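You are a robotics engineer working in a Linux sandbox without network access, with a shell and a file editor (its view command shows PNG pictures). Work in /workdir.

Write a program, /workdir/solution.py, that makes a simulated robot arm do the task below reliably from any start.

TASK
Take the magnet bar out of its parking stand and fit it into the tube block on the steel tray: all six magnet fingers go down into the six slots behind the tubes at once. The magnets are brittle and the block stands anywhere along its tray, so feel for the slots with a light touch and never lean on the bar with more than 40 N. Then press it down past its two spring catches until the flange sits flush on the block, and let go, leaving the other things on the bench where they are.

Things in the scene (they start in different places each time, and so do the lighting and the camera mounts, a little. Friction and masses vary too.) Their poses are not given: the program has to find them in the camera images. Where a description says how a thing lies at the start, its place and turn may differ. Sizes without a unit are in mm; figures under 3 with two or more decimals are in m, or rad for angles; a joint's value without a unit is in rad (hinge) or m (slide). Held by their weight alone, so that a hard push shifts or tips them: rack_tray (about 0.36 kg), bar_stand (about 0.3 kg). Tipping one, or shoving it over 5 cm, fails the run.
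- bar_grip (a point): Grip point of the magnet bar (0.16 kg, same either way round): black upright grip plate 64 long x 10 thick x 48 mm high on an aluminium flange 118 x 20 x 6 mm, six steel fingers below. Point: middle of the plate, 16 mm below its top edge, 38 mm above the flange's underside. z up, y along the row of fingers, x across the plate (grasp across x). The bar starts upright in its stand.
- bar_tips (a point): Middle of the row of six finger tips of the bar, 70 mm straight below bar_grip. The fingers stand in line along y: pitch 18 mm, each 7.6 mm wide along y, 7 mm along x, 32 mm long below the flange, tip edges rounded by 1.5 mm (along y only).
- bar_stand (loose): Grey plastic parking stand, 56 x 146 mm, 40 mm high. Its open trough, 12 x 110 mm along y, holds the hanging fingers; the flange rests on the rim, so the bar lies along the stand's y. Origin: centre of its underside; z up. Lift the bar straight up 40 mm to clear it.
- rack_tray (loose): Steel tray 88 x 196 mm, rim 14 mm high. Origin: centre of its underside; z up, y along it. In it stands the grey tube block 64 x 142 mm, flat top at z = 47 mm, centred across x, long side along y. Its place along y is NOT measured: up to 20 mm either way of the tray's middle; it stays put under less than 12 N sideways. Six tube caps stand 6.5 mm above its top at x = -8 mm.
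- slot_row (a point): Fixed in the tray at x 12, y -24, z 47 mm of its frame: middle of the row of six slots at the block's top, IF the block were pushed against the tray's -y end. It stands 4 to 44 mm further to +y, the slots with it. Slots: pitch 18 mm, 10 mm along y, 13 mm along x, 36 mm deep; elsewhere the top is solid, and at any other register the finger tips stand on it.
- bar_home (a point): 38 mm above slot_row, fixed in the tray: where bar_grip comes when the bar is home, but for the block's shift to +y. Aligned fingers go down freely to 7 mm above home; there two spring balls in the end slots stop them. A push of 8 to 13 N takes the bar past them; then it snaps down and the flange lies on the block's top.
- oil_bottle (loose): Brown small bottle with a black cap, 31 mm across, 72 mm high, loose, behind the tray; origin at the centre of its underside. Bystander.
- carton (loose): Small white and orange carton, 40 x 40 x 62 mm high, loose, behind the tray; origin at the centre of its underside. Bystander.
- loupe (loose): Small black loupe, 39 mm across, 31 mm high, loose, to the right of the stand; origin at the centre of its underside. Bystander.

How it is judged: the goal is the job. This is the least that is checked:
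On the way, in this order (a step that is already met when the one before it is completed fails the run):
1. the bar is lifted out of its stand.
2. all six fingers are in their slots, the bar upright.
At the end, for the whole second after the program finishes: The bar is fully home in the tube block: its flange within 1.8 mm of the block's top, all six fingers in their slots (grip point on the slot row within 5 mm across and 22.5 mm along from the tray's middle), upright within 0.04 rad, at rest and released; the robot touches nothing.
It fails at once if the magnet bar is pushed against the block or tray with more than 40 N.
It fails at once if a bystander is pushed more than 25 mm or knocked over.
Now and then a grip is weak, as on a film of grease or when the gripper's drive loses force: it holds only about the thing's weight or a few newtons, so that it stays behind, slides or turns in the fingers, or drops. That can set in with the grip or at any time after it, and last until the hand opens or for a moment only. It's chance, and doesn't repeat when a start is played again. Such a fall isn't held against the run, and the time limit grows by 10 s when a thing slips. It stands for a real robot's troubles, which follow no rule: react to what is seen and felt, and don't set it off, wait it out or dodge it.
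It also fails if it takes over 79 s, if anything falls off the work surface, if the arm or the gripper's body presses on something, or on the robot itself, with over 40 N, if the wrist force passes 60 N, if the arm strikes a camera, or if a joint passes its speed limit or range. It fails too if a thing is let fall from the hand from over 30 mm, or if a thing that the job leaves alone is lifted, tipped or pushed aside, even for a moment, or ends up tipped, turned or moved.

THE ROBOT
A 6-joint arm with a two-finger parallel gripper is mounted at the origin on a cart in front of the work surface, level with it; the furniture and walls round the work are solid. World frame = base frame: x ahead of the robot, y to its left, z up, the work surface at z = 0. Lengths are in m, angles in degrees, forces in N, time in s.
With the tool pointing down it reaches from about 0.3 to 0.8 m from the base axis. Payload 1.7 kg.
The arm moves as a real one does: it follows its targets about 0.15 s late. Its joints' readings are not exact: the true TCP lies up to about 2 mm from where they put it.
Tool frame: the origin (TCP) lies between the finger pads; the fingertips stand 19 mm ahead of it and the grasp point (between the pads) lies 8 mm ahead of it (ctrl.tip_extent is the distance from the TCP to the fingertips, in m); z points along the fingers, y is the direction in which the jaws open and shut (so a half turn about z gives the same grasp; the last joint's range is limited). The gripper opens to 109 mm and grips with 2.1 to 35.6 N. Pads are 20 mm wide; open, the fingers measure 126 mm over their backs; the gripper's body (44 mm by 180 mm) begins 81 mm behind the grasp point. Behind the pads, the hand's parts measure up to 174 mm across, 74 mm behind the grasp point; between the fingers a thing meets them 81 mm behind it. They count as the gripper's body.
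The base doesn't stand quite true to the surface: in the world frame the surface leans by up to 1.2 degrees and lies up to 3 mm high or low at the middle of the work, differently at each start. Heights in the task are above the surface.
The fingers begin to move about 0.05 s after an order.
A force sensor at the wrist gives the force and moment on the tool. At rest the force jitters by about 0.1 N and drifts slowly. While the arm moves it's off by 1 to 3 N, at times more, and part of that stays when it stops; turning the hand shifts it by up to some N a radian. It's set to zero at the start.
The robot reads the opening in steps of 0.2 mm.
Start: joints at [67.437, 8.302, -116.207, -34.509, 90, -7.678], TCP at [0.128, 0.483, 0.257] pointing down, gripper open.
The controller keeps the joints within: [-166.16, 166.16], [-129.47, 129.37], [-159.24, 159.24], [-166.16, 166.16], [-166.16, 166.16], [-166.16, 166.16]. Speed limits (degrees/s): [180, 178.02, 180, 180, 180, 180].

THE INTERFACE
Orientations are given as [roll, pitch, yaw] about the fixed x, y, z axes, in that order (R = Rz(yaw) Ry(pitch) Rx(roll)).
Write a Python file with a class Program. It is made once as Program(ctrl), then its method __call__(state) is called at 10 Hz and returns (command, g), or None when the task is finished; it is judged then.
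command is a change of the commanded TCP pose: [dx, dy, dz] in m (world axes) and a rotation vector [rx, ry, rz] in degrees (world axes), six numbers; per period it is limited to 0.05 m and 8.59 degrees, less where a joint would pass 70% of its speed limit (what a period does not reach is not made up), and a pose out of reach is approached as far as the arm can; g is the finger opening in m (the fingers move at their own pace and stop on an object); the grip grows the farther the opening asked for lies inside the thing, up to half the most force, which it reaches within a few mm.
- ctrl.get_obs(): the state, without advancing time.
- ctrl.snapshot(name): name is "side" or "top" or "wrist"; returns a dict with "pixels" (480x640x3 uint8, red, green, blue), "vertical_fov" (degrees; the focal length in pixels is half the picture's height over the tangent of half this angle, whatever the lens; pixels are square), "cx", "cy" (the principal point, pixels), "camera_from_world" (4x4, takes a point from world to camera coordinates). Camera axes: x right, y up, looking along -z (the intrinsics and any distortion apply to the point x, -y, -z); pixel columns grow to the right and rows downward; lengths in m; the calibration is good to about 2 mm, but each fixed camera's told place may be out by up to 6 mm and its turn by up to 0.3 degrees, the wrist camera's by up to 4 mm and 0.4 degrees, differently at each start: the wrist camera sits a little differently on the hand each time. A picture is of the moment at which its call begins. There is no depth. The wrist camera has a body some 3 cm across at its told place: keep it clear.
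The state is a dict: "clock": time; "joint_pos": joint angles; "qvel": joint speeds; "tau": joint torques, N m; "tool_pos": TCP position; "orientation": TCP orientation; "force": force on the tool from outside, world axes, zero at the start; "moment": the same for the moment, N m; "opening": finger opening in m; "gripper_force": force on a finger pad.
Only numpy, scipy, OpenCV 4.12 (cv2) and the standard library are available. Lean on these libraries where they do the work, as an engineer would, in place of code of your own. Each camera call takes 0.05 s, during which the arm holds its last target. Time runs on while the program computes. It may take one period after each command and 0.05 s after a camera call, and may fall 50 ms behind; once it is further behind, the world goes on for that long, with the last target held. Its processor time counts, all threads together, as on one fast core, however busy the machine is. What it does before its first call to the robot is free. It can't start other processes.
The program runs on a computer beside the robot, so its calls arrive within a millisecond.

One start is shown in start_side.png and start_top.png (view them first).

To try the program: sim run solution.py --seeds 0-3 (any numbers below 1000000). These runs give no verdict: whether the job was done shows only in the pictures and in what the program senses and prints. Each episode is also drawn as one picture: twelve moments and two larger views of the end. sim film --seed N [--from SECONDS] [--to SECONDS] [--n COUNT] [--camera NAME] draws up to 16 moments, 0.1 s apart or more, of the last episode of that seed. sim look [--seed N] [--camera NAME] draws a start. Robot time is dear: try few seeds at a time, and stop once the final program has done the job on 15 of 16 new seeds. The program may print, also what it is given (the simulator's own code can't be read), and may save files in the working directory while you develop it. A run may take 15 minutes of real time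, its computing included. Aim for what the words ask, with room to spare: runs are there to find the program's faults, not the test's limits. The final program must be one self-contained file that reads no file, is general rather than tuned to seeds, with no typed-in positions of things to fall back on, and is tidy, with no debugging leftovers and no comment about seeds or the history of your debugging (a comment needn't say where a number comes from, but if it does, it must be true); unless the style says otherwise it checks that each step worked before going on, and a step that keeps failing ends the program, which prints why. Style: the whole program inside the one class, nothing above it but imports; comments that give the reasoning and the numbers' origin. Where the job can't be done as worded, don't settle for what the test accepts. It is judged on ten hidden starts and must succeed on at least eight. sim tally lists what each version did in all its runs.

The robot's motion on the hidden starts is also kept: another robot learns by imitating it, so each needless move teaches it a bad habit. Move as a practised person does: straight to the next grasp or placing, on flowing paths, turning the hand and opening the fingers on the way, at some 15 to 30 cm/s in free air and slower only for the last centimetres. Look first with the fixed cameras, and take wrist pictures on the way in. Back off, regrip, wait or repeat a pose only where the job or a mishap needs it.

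View /workdir/start_side.png

View /workdir/start_top.png

```bash
cd /workdir; ls -la; sim --help; sim run --help; sim look --help; sim film --help; nproc; python3 -V
```

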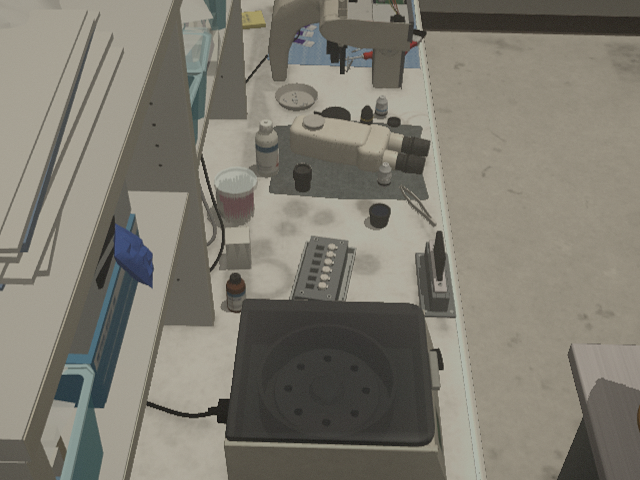

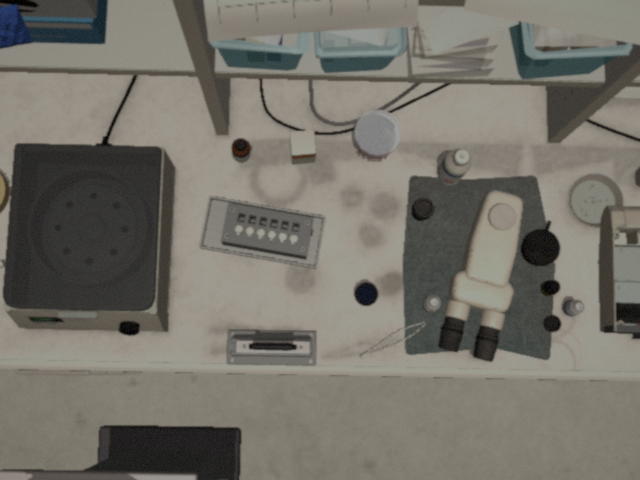

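```text
total 860
drwxr-xr-x  3 agent agent   4096 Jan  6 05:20 .
drwxr-xr-x 23 root  root    4096 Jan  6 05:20 ..
drwxr-xr-x  2 agent agent   4096 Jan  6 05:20 pics
-rw-r--r--  1 agent agent 431266 Jan  1  1970 start_side.png
-rw-r--r--  1 agent agent 430458 Jan  1  1970 start_top.png
usage: sim [-h] {run,look,film,tally} ...

positional arguments:
  {run,look,film,tally}

options:
  -h, --help            show this help message and exit
usage: sim run [-h] [--seeds SEEDS] [--film] program

positional arguments:
  program

options:
  -h, --help     show this help message and exit
  --seeds SEEDS
  --film
usage: sim look [-h] [--seed SEED] [--camera CAMERA]

options:
  -h, --help       show this help message and exit
  --seed SEED
  --camera CAMERA
usage: sim film [-h] [--seed SEED] [--from START] [--to STOP] [--n N]
                [--camera CAMERA]

options:
  -h, --help       show this help message and exit
  --seed SEED
  --from START
  --to STOP
  --n N
  --camera CAMERA
4
Python 3.13.15
```

```bash
cd /workdir; mkdir -p d; cat > grab.py <<'E'
import numpy as np, cv2, pickle, time, os
class Program:
    def __init__(s, ctrl):
        s.c=ctrl
    def __call__(s, st):
        d={n:s.c.snapshot(n) for n in ("top","side","wrist")}
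        d['st']=st
        i=len([f for f in os.listdir('d') if f.startswith('s')])
        pickle.dump(d,open(f'd/s{time.time_ns()}.pkl','wb'))
        np.set_printoptions(precision=4,suppress=True)
        print(st, s.c.tip_extent, [a for a in dir(s.c) if a[0]!='_'])
        for n in ("top","side","wrist"):
            print(n,{k:v for k,v in d[n].items() if k!='pixels'}); print(np.linalg.inv(d[n]['camera_from_world']))
        return None
E
sim run grab.py --seeds 0-1; ls d pics; sim look --seed 2 --camera top; sim look --seed 3 --camera wrist
```

```text
seed 0: ran (1.45 s)
  peaks (forces smoothed over 0.04 s; joint_speed as a share of its limit): {'wrist_N': 0.08, 'joint_speed': 0.0}
  printed:
    {'clock': 0.0, 'joint_pos': array([  67.4365,    8.3425, -116.2583,  -34.4878,   90.0004,   -7.6794]), 'qvel': array([ 0.0392, -0.0073, -0.0854, -0.0859, -0.0647,  0.0021]), 'tau': array([ -0.0296, -24.6598,  12.9017,  -3.1639,  -0.004 ,   0.0018]), 'tool_pos': array([0.1283, 0.4828, 0.2567]), 'orientation': array([-179.9846,    0.1119,   75.116 ]), 'force': array([0., 0., 0.]), 'moment': array([-0.    , -0.0006,  0.0004]), 'gripper_force': 0.0, 'opening': 0.108724} 0.019 ['PlanningError', 'get_obs', 'snapshot', 'tip_extent']
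    top {'vertical_fov': 31.790018425194255, 'cx': 309.05000385622054, 'cy': 232.6743777529063, 'camera_from_world': array([[ 0.0026, -1.    , -0.0089, -0.302 ],
           [ 0.9885,  0.0012,  0.1514, -0.5521],
           [-0.1514, -0.0092,  0.9884, -1.3157],
           [ 0.    ,  0.    ,  0.    ,  1.    ]])}
    [[ 0.0026  0.9885 -0.1514  0.3473]
     [-1.      0.0012 -0.0092 -0.3134]
     [-0.0089  0.1514  0.9884  1.3813]
     [ 0.      0.      0.      1.    ]]
    side {'vertical_fov': 33.52102078761637, 'cx': 318.35549926392315, 'cy': 235.00032490119224, 'camera_from_world': array([[-0.9999,  0.0063, -0.0086,  0.5291],
           [-0.0106, -0.6688,  0.7433, -0.2759],
           [-0.0011,  0.7434,  0.6689, -1.136 ],
           [ 0.    ,  0.    ,  0.    ,  1.    ]])}
    [[-0.9999 -0.0106 -0.0011  0.5249]
     [ 0.0063 -0.6688  0.7434  0.6567]
     [-0.0086  0.7433  0.6689  0.9695]
     [ 0.      0.      0.      1.    ]]
    wrist {'vertical_fov': 63.96760842607775, 'cx': 324.14310107199856, 'cy': 241.32404326557486, 'camera_from_world': array([[ 0.9664, -0.257 ,  0.0013,  0.0151],
           [ 0.2476,  0.9298, -0.2722, -0.4455],
           [ 0.0687,  0.2634,  0.9622, -0.5409],
           [ 0.    ,  0.    ,  0.    ,  1.    ]])}
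    [[ 0.9664  0.2476  0.0687  0.1329]
     [-0.257   0.9298  0.2634  0.5605]
     [ 0.0013 -0.2722  0.9622  0.3992]
     [ 0.      0.      0.      1.    ]]
seed 1: ran (1.45 s)
  peaks (forces smoothed over 0.04 s; joint_speed as a share of its limit): {'wrist_N': 0.02, 'joint_speed': 0.0}
  printed:
    {'clock': 0.0, 'joint_pos': array([  67.4378,    8.3426, -116.2606,  -34.4885,   90.001 ,   -7.6772]), 'qvel': array([-0.0116,  0.0107, -0.0497,  0.006 ,  0.0581,  0.0439]), 'tau': array([ -0.3034, -17.221 ,  13.0478,  -3.1759,  -0.007 ,   0.004 ]), 'tool_pos': array([0.1283, 0.4828, 0.2567]), 'orientation': array([-179.9837,    0.1135,   75.115 ]), 'force': array([0., 0., 0.]), 'moment': array([0.0073, 0.0049, 0.0027]), 'gripper_force': 0.0, 'opening': 0.108724} 0.019 ['PlanningError', 'get_obs', 'snapshot', 'tip_extent']
    top {'vertical_fov': 31.790018425194255, 'cx': 309.05000385622054, 'cy': 232.6743777529063, 'camera_from_world': array([[-0.0191, -0.9998,  0.0057, -0.3079],
           [ 0.9936, -0.0183,  0.1111, -0.5256],
           [-0.1109,  0.0078,  0.9938, -1.3249],
           [ 0.    ,  0.    ,  0.    ,  1.    ]])}
    [[-0.0191  0.9936 -0.1109  0.3694]
     [-0.9998 -0.0183  0.0078 -0.3072]
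     [ 0.0057  0.1111  0.9938  1.3768]
     [ 0.      0.      0.      1.    ]]
    side {'vertical_fov': 33.52102078761637, 'cx': 318.35549926392315, 'cy': 235.00032490119224, 'camera_from_world': array([[-0.9997,  0.0231,  0.011 ,  0.5319],
           [-0.0072, -0.6687,  0.7435, -0.2725],
           [ 0.0245,  0.7432,  0.6686, -1.1679],
           [ 0.    ,  0.    ,  0.    ,  1.    ]])}
    [[-0.9997 -0.0072  0.0245  0.5584]
     [ 0.0231 -0.6687  0.7432  0.6734]
     [ 0.011   0.7435  0.6686  0.9776]
     [ 0.      0.      0.      1.    ]]
    wrist {'vertical_fov': 63.96760842607775, 'cx': 324.14310107199856, 'cy': 241.32404326557486, 'camera_from_world': array([[ 0.9664, -0.2569,  0.0013,  0.0151],
           [ 0.2476,  0.9298, -0.2722, -0.4455],
           [ 0.0687,  0.2634,  0.9622, -0.5409],
           [ 0.    ,  0.    ,  0.    ,  1.    ]])}
    [[ 0.9664  0.2476  0.0687  0.1329]
     [-0.2569  0.9298  0.2634  0.5605]
     [ 0.0013 -0.2722  0.9622  0.3992]
     [ 0.      0.      0.      1.    ]]
2 run
d:
s1799212887769331342.pkl
s1799212887830284156.pkl

pics:
picture: /workdir/pics/look_1.png
picture: /workdir/pics/look_2.png
```

View /workdir/pics/look_1.png

View /workdir/pics/look_2.png

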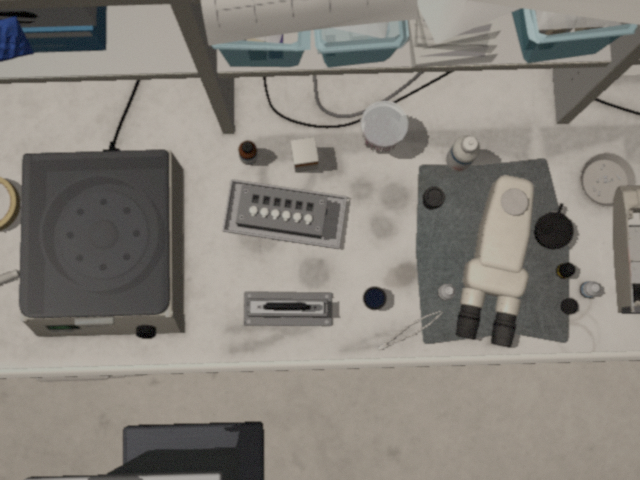

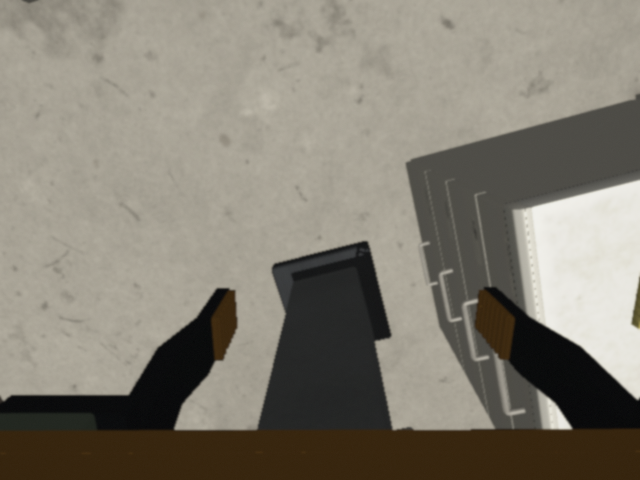

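```bash
cd /workdir; sim run grab.py --seeds 2-11 >/dev/null; cat > v.py <<'E'
import pickle,glob,cv2,numpy as np
fs=sorted(glob.glob('d/s*.pkl'))
for n,(sl) in (('top',np.s_[110:390,140:440]),('side',np.s_[130:370,190:490])):
    ims=[cv2.resize(pickle.load(open(f,'rb'))[n]['pixels'][sl][...,::-1],None,fx=1.6,fy=1.6,interpolation=cv2.INTER_CUBIC) for f in fs]
    cv2.imwrite(f'pics/{n}s.png',np.vstack([np.hstack(ims[i:i+4]) for i in (0,4,8)]))
E
python3 v.py
```

View /workdir/pics/tops.png

View /workdir/pics/sides.png

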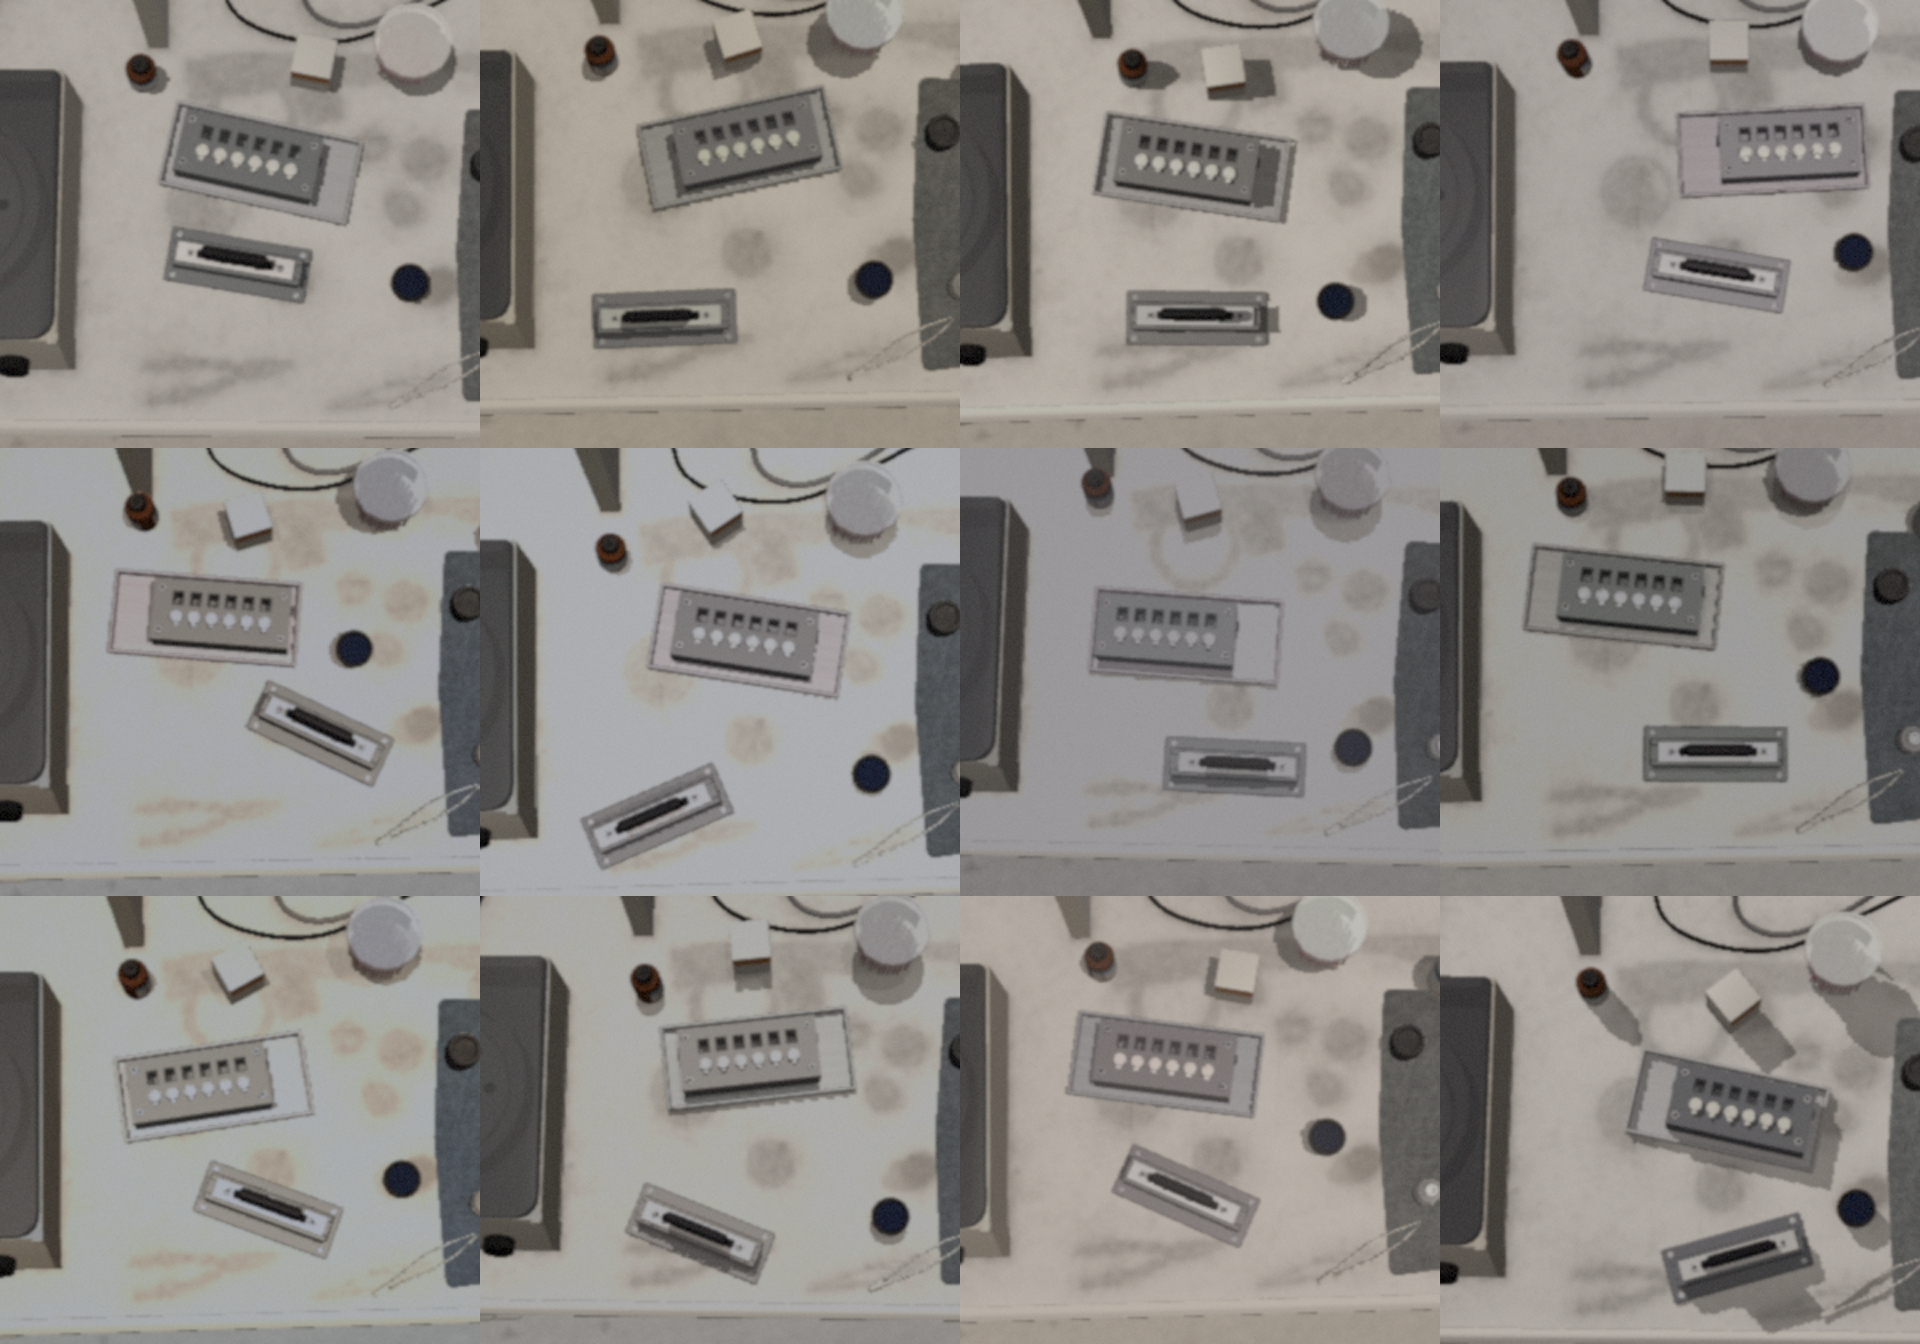

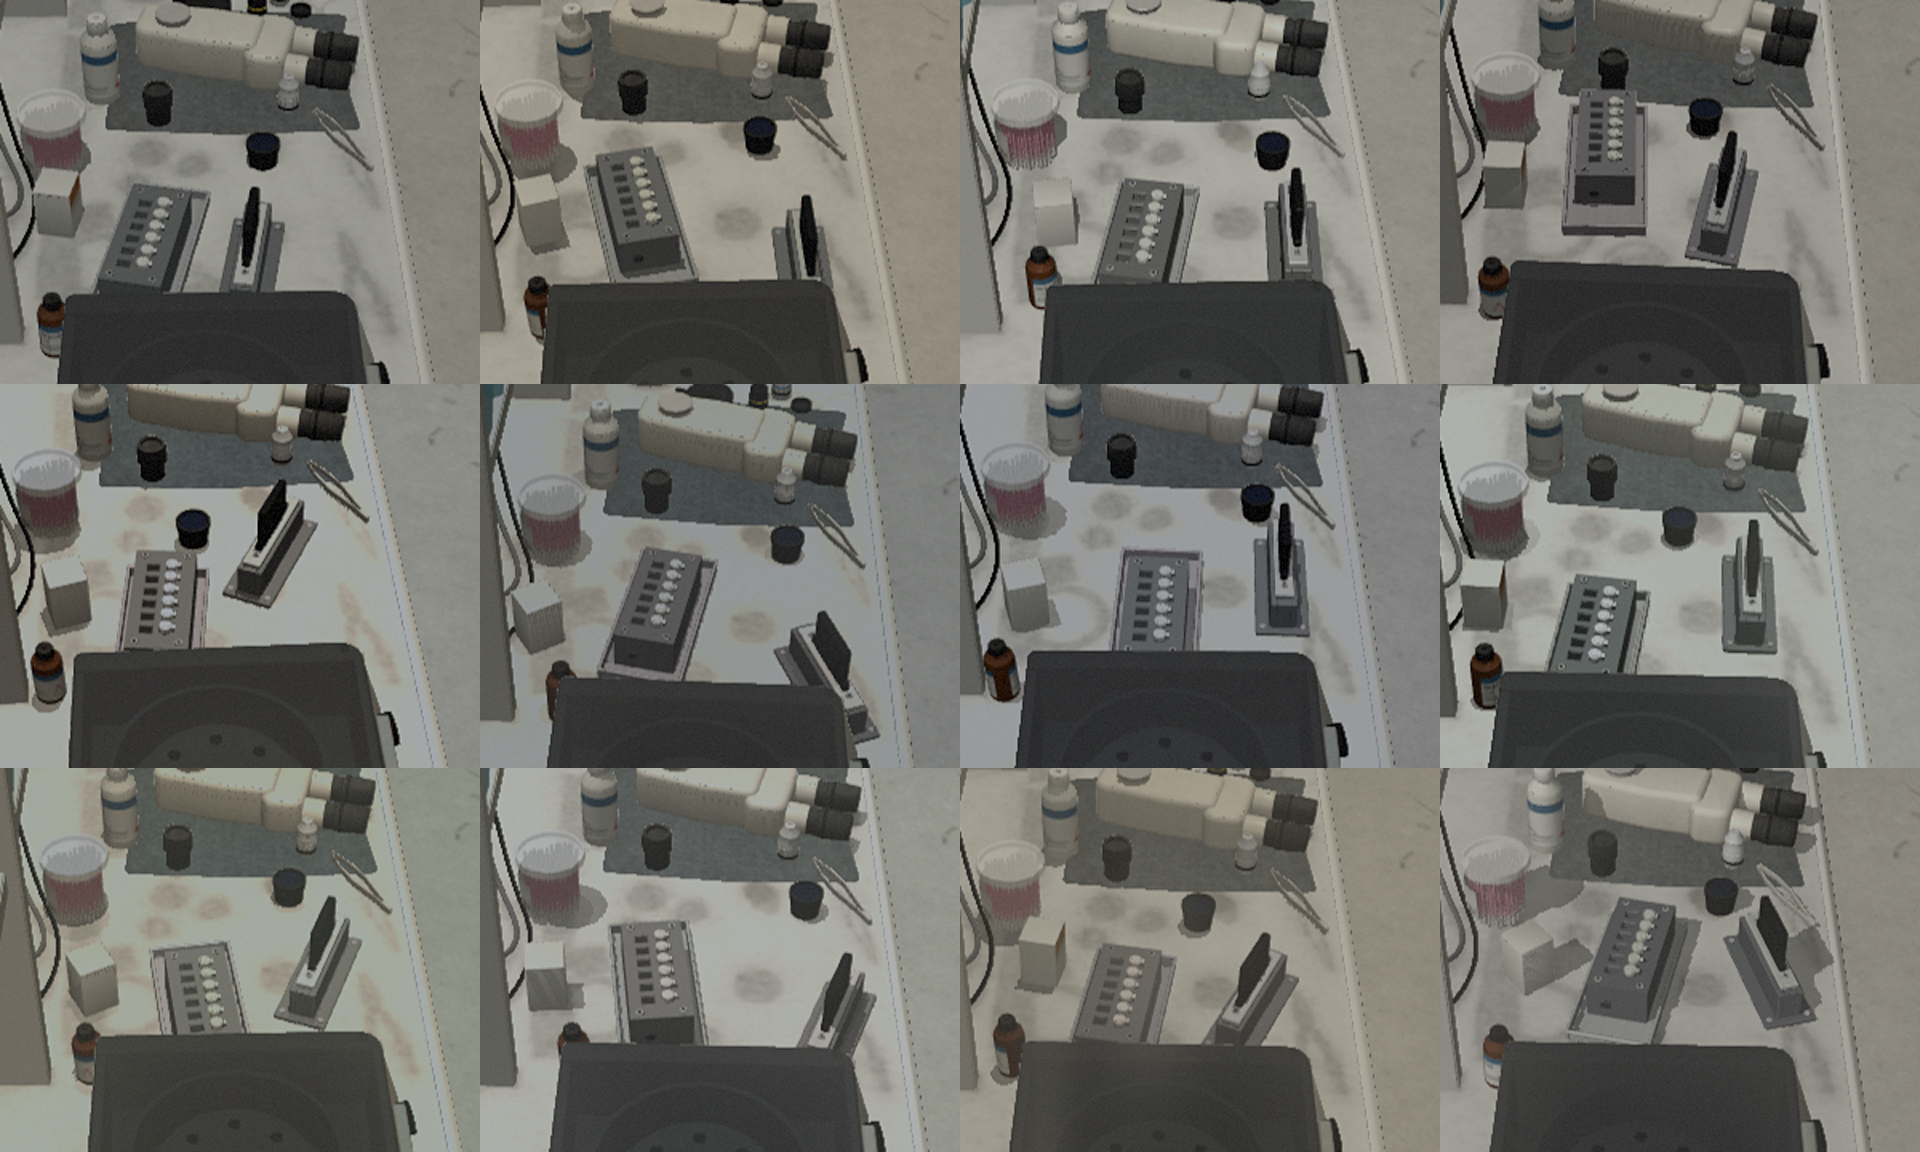

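```bash
cd /workdir; cat > c.py <<'E'
import pickle,glob,cv2,numpy as np,time
def cam(s):
    f=240/np.tan(np.radians(s['vertical_fov']/2))
    K=np.array([[f,0,s['cx']],[0,f,s['cy']],[0,0,1]])
    return K@np.diag([1,-1,-1])@s['camera_from_world'][:3]
def patch(t,res,x,y,lx,ly,v):
    n,m=t.shape
    X=(np.arange(n)-(n-1)/2)*res; Y=(np.arange(m)-(m-1)/2)*res
    a=np.clip((lx/2-abs(X-x))/res+.5,0,1)[:,None]*np.clip((ly/2-abs(Y-y))/res+.5,0,1)[None]
    t[:]=t*(1-a)+v*a
def find(s,z,t,yaws,res=2):
    P=cam(s); g=cv2.cvtColor(s['pixels'],cv2.COLOR_RGB2GRAY).astype(np.float32)
    best=[]
    c=np.array([.55,-.3]);N=280
    for a in yaws:
        R=np.array([[np.cos(a),-np.sin(a)],[np.sin(a),np.cos(a)]])
        A=np.zeros((4,3));A[:2,0]=R[:,1]*res/1e3;A[:2,1]=R[:,0]*res/1e3;A[:2,2]=c-(R[:,0]+R[:,1])*res/1e3*N/2;A[2,2]=z;A[3,2]=1
        w=cv2.warpPerspective(g,P@A,(N,N),flags=cv2.WARP_INVERSE_MAP|cv2.INTER_LINEAR,borderMode=cv2.BORDER_REPLICATE)
        r=cv2.matchTemplate(w,t,cv2.TM_CCOEFF_NORMED)
        _,m,_,l=cv2.minMaxLoc(r)
        best.append((m,np.degrees(a),*(A@[l[0]+(t.shape[1]-1)/2,l[1]+(t.shape[0]-1)/2,1])[:2]))
    best.sort(reverse=True)
    far=[b for b in best if np.hypot(b[2]-best[0][2],b[3]-best[0][3])>.01]
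    return np.round(best[0],3), round(far[0][0],2) if far else None
if __name__=='__main__':
    np.set_printoptions(suppress=True,precision=4)
    tb=np.full((27,65),.4,np.float32)
    for k in range(6):
        patch(tb,2,12,(k-2.5)*18,13,10,.1); patch(tb,2,-7,(k-2.5)*18,11,11,.8)
    ta=np.full((15,65),.4,np.float32); patch(ta,2,0,0,20,118,.7); patch(ta,2,0,0,12,68,.05)
    for f in sorted(glob.glob('d/s*.pkl')):
        d=pickle.load(open(f,'rb'));t0=time.time()
        print(find(d['top'],.047,tb,np.radians(np.arange(-45,46,3))),find(d['top'],.06,ta,np.radians(np.arange(-60,61,4))),time.time()-t0)
    d=pickle.load(open(sorted(glob.glob('d/s*.pkl'))[2],'rb'))
    cv2.imwrite('pics/a.png',cv2.resize(np.hstack([d['top']['pixels'],d['side']['pixels']])[...,::-1],None,fx=1.5,fy=1.5))
E
python3 c.py
```

View /workdir/pics/a.png

```text
(array([  0.936, -12.   ,   0.596,  -0.277]), 0.51) (array([ 0.782, -8.   ,  0.488, -0.265]), 0.6) 0.12259483337402344
(array([ 0.938, 12.   ,  0.576, -0.315]), 0.48) (array([ 0.861,  0.   ,  0.402, -0.226]), 0.56) 0.10523462295532227
(array([  0.929, -12.   ,   0.575,  -0.269]), 0.47) (array([ 0.833, -4.   ,  0.415, -0.275]), 0.59) 0.08262944221496582
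(array([ 0.867,  3.   ,  0.585, -0.394]), 0.51) (array([  0.812, -12.   ,   0.454,  -0.318]), 0.6) 0.08122968673706055
(array([ 0.882, -6.   ,  0.576, -0.266]), 0.49) (array([  0.777, -24.   ,   0.455,  -0.365]), 0.58) 0.08853960037231445
(array([ 0.856, -9.   ,  0.568, -0.317]), 0.49) (array([ 0.879, 20.   ,  0.392, -0.221]), 0.59) 0.09634542465209961
(array([ 0.894, -3.   ,  0.544, -0.256]), 0.48) (array([ 0.846, -4.   ,  0.409, -0.332]), 0.57) 0.08552241325378418
(array([ 0.9  , -6.   ,  0.583, -0.257]), 0.51) (array([ 0.886,  0.   ,  0.422, -0.342]), 0.55) 0.08408617973327637
(array([ 0.835,  9.   ,  0.558, -0.25 ]), 0.5) (array([  0.805, -20.   ,   0.43 ,  -0.32 ]), 0.62) 0.09128713607788086
(array([ 0.849,  6.   ,  0.586, -0.294]), 0.52) (array([  0.845, -20.   ,   0.404,  -0.245]), 0.56) 0.08950614929199219
(array([ 0.922, -9.   ,  0.573, -0.267]), 0.52) (array([  0.85 , -24.   ,   0.437,  -0.283]), 0.67) 0.08937883377075195
(array([  0.91 , -12.   ,   0.537,  -0.34 ]), 0.53) (array([ 0.9  , 16.   ,  0.39 , -0.338]), 0.54) 0.09477925300598145
```

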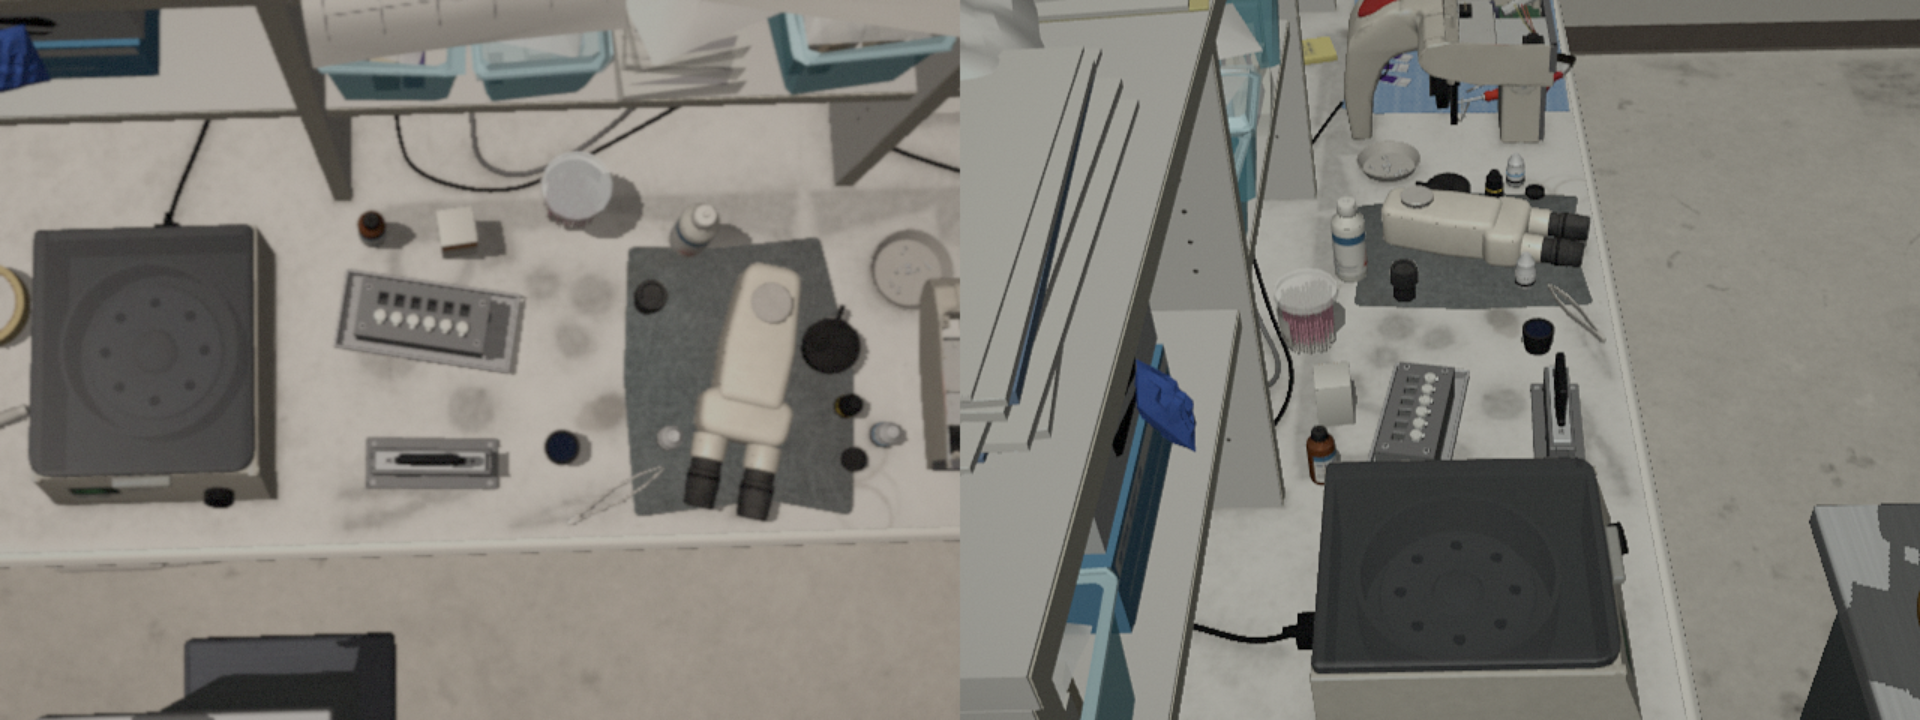

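```bash
cd /workdir; cat > t.py <<'E'
from c import *
d=pickle.load(open(sorted(glob.glob('d/s*.pkl'))[2],'rb'))
for a,b in (((252,470),(632,462)),((252,228),(365,463)),((32,470),(658,665)),((342,200),(322,505)),((705,214),(386,203))):
    X=cv2.triangulatePoints(cam(d['top']),cam(d['side']),np.array(a)/1.5,np.array(b)/1.5).ravel();print(X[:3]/X[3])
E
python3 t.py
cat > look.py <<'E'
import numpy as np, cv2, pickle, time, os
from scipy.spatial.transform import Rotation as Rot
from scipy.interpolate import CubicSpline
E
sed -n '/^def cam/,/^if __name/p' c.py | grep -v '^if __name' >> look.py
cat >> look.py <<'E'
class Program:
    def __init__(s, ctrl):
        s.c=ctrl; s.gen=s.run(); s.log=[]; s.pics=[]; s.g=.109
    def __call__(s, st):
        s.st=st
        r=next(s.gen,None)
        s.log.append((st,s.p.copy()))
        if r is None: pickle.dump((s.log,s.pics),open(f'd/w{time.time_ns()}.pkl','wb'))
        return r
    def to(s,p):
        d=np.array(p)-s.p; s.p=np.array(p,float)
        return np.r_[d[:3],0,0,d[3]],s.g
    def move(s,pts,T,snap=False):
        pts=np.array([s.p]+pts); u=np.r_[0,np.cumsum(np.linalg.norm(np.diff(pts[:,:3],axis=0),axis=1))]; u/=u[-1]
        cs=CubicSpline(u,pts,bc_type='natural')
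        n=int(T*10)
        for i in range(1,n+1):
            t=i/n
            if snap and i%3==0: s.snap()
            yield s.to(cs(t*t*(3-2*t)))
    def snap(s):
        o=s.c.get_obs(); s.pics.append((s.c.snapshot('wrist'),o))
    def hold(s,n):
        for i in range(n): yield s.to(s.p)
    def run(s):
        s.p=np.r_[s.st['tool_pos'],s.st['orientation'][2]]
        top=s.c.snapshot('top')
        tb=np.full((27,65),.4,np.float32)
        for k in range(6):
            patch(tb,2,12,(k-2.5)*18,13,10,.1); patch(tb,2,-7,(k-2.5)*18,11,11,.8)
        ta=np.full((15,65),.4,np.float32); patch(ta,2,0,0,20,118,.7); patch(ta,2,0,0,12,68,.05)
        B=find(top,.047,tb,np.radians(np.arange(-45,46,3)))[0];A=find(top,.06,ta,np.radians(np.arange(-60,61,4)))[0]
        print(A,B)
        y=90+A[1]
        s.g=.06
        yield from s.move([[.3,.2,.28,80],[.35,-.1,.27,y],[A[2],A[3],.2,y]],3.6)
        s.snap()
        yield from s.hold(5); s.snap()
        yield from s.move([[A[2],A[3],.13,y]],.8)
        yield from s.hold(5); s.snap()
        yield from s.move([[A[2],A[3],.092,y]],.8)
        yield from s.hold(4); s.snap()
        s.g=0
        yield from s.hold(10); s.snap()
        yield from s.move([[A[2],A[3],.16,y]],.9)
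        yield from s.hold(4); s.snap()
        a=np.radians(B[1])
        yield from s.move([[B[2]+.012*np.cos(a),B[3]+.012*np.sin(a),.15,90+B[1]]],1.2,True)
        yield from s.hold(5); s.snap()
E
sim run look.py --seeds 2-2
```

```text
[ 0.40635986 -0.09835585  0.13106796]
[ 0.65722639 -0.10031751  0.13569031]
[0.41112604 0.12338005 0.13480828]
[ 0.72369936 -0.17655395 -0.01588427]
[ 0.66391063 -0.57384326  0.09367754]
seed 2: ran (12.55 s, 0.05 s of it while the program computed)
  peaks (forces smoothed over 0.04 s; joint_speed as a share of its limit): {'wrist_N': 2.58, 'joint_speed': 0.38}
  printed:
    [ 0.833 -4.     0.415 -0.275] [  0.929 -12.      0.575  -0.269]
seed 2 drawn, picture: /workdir/pics/film_13_2.png
1 run
```

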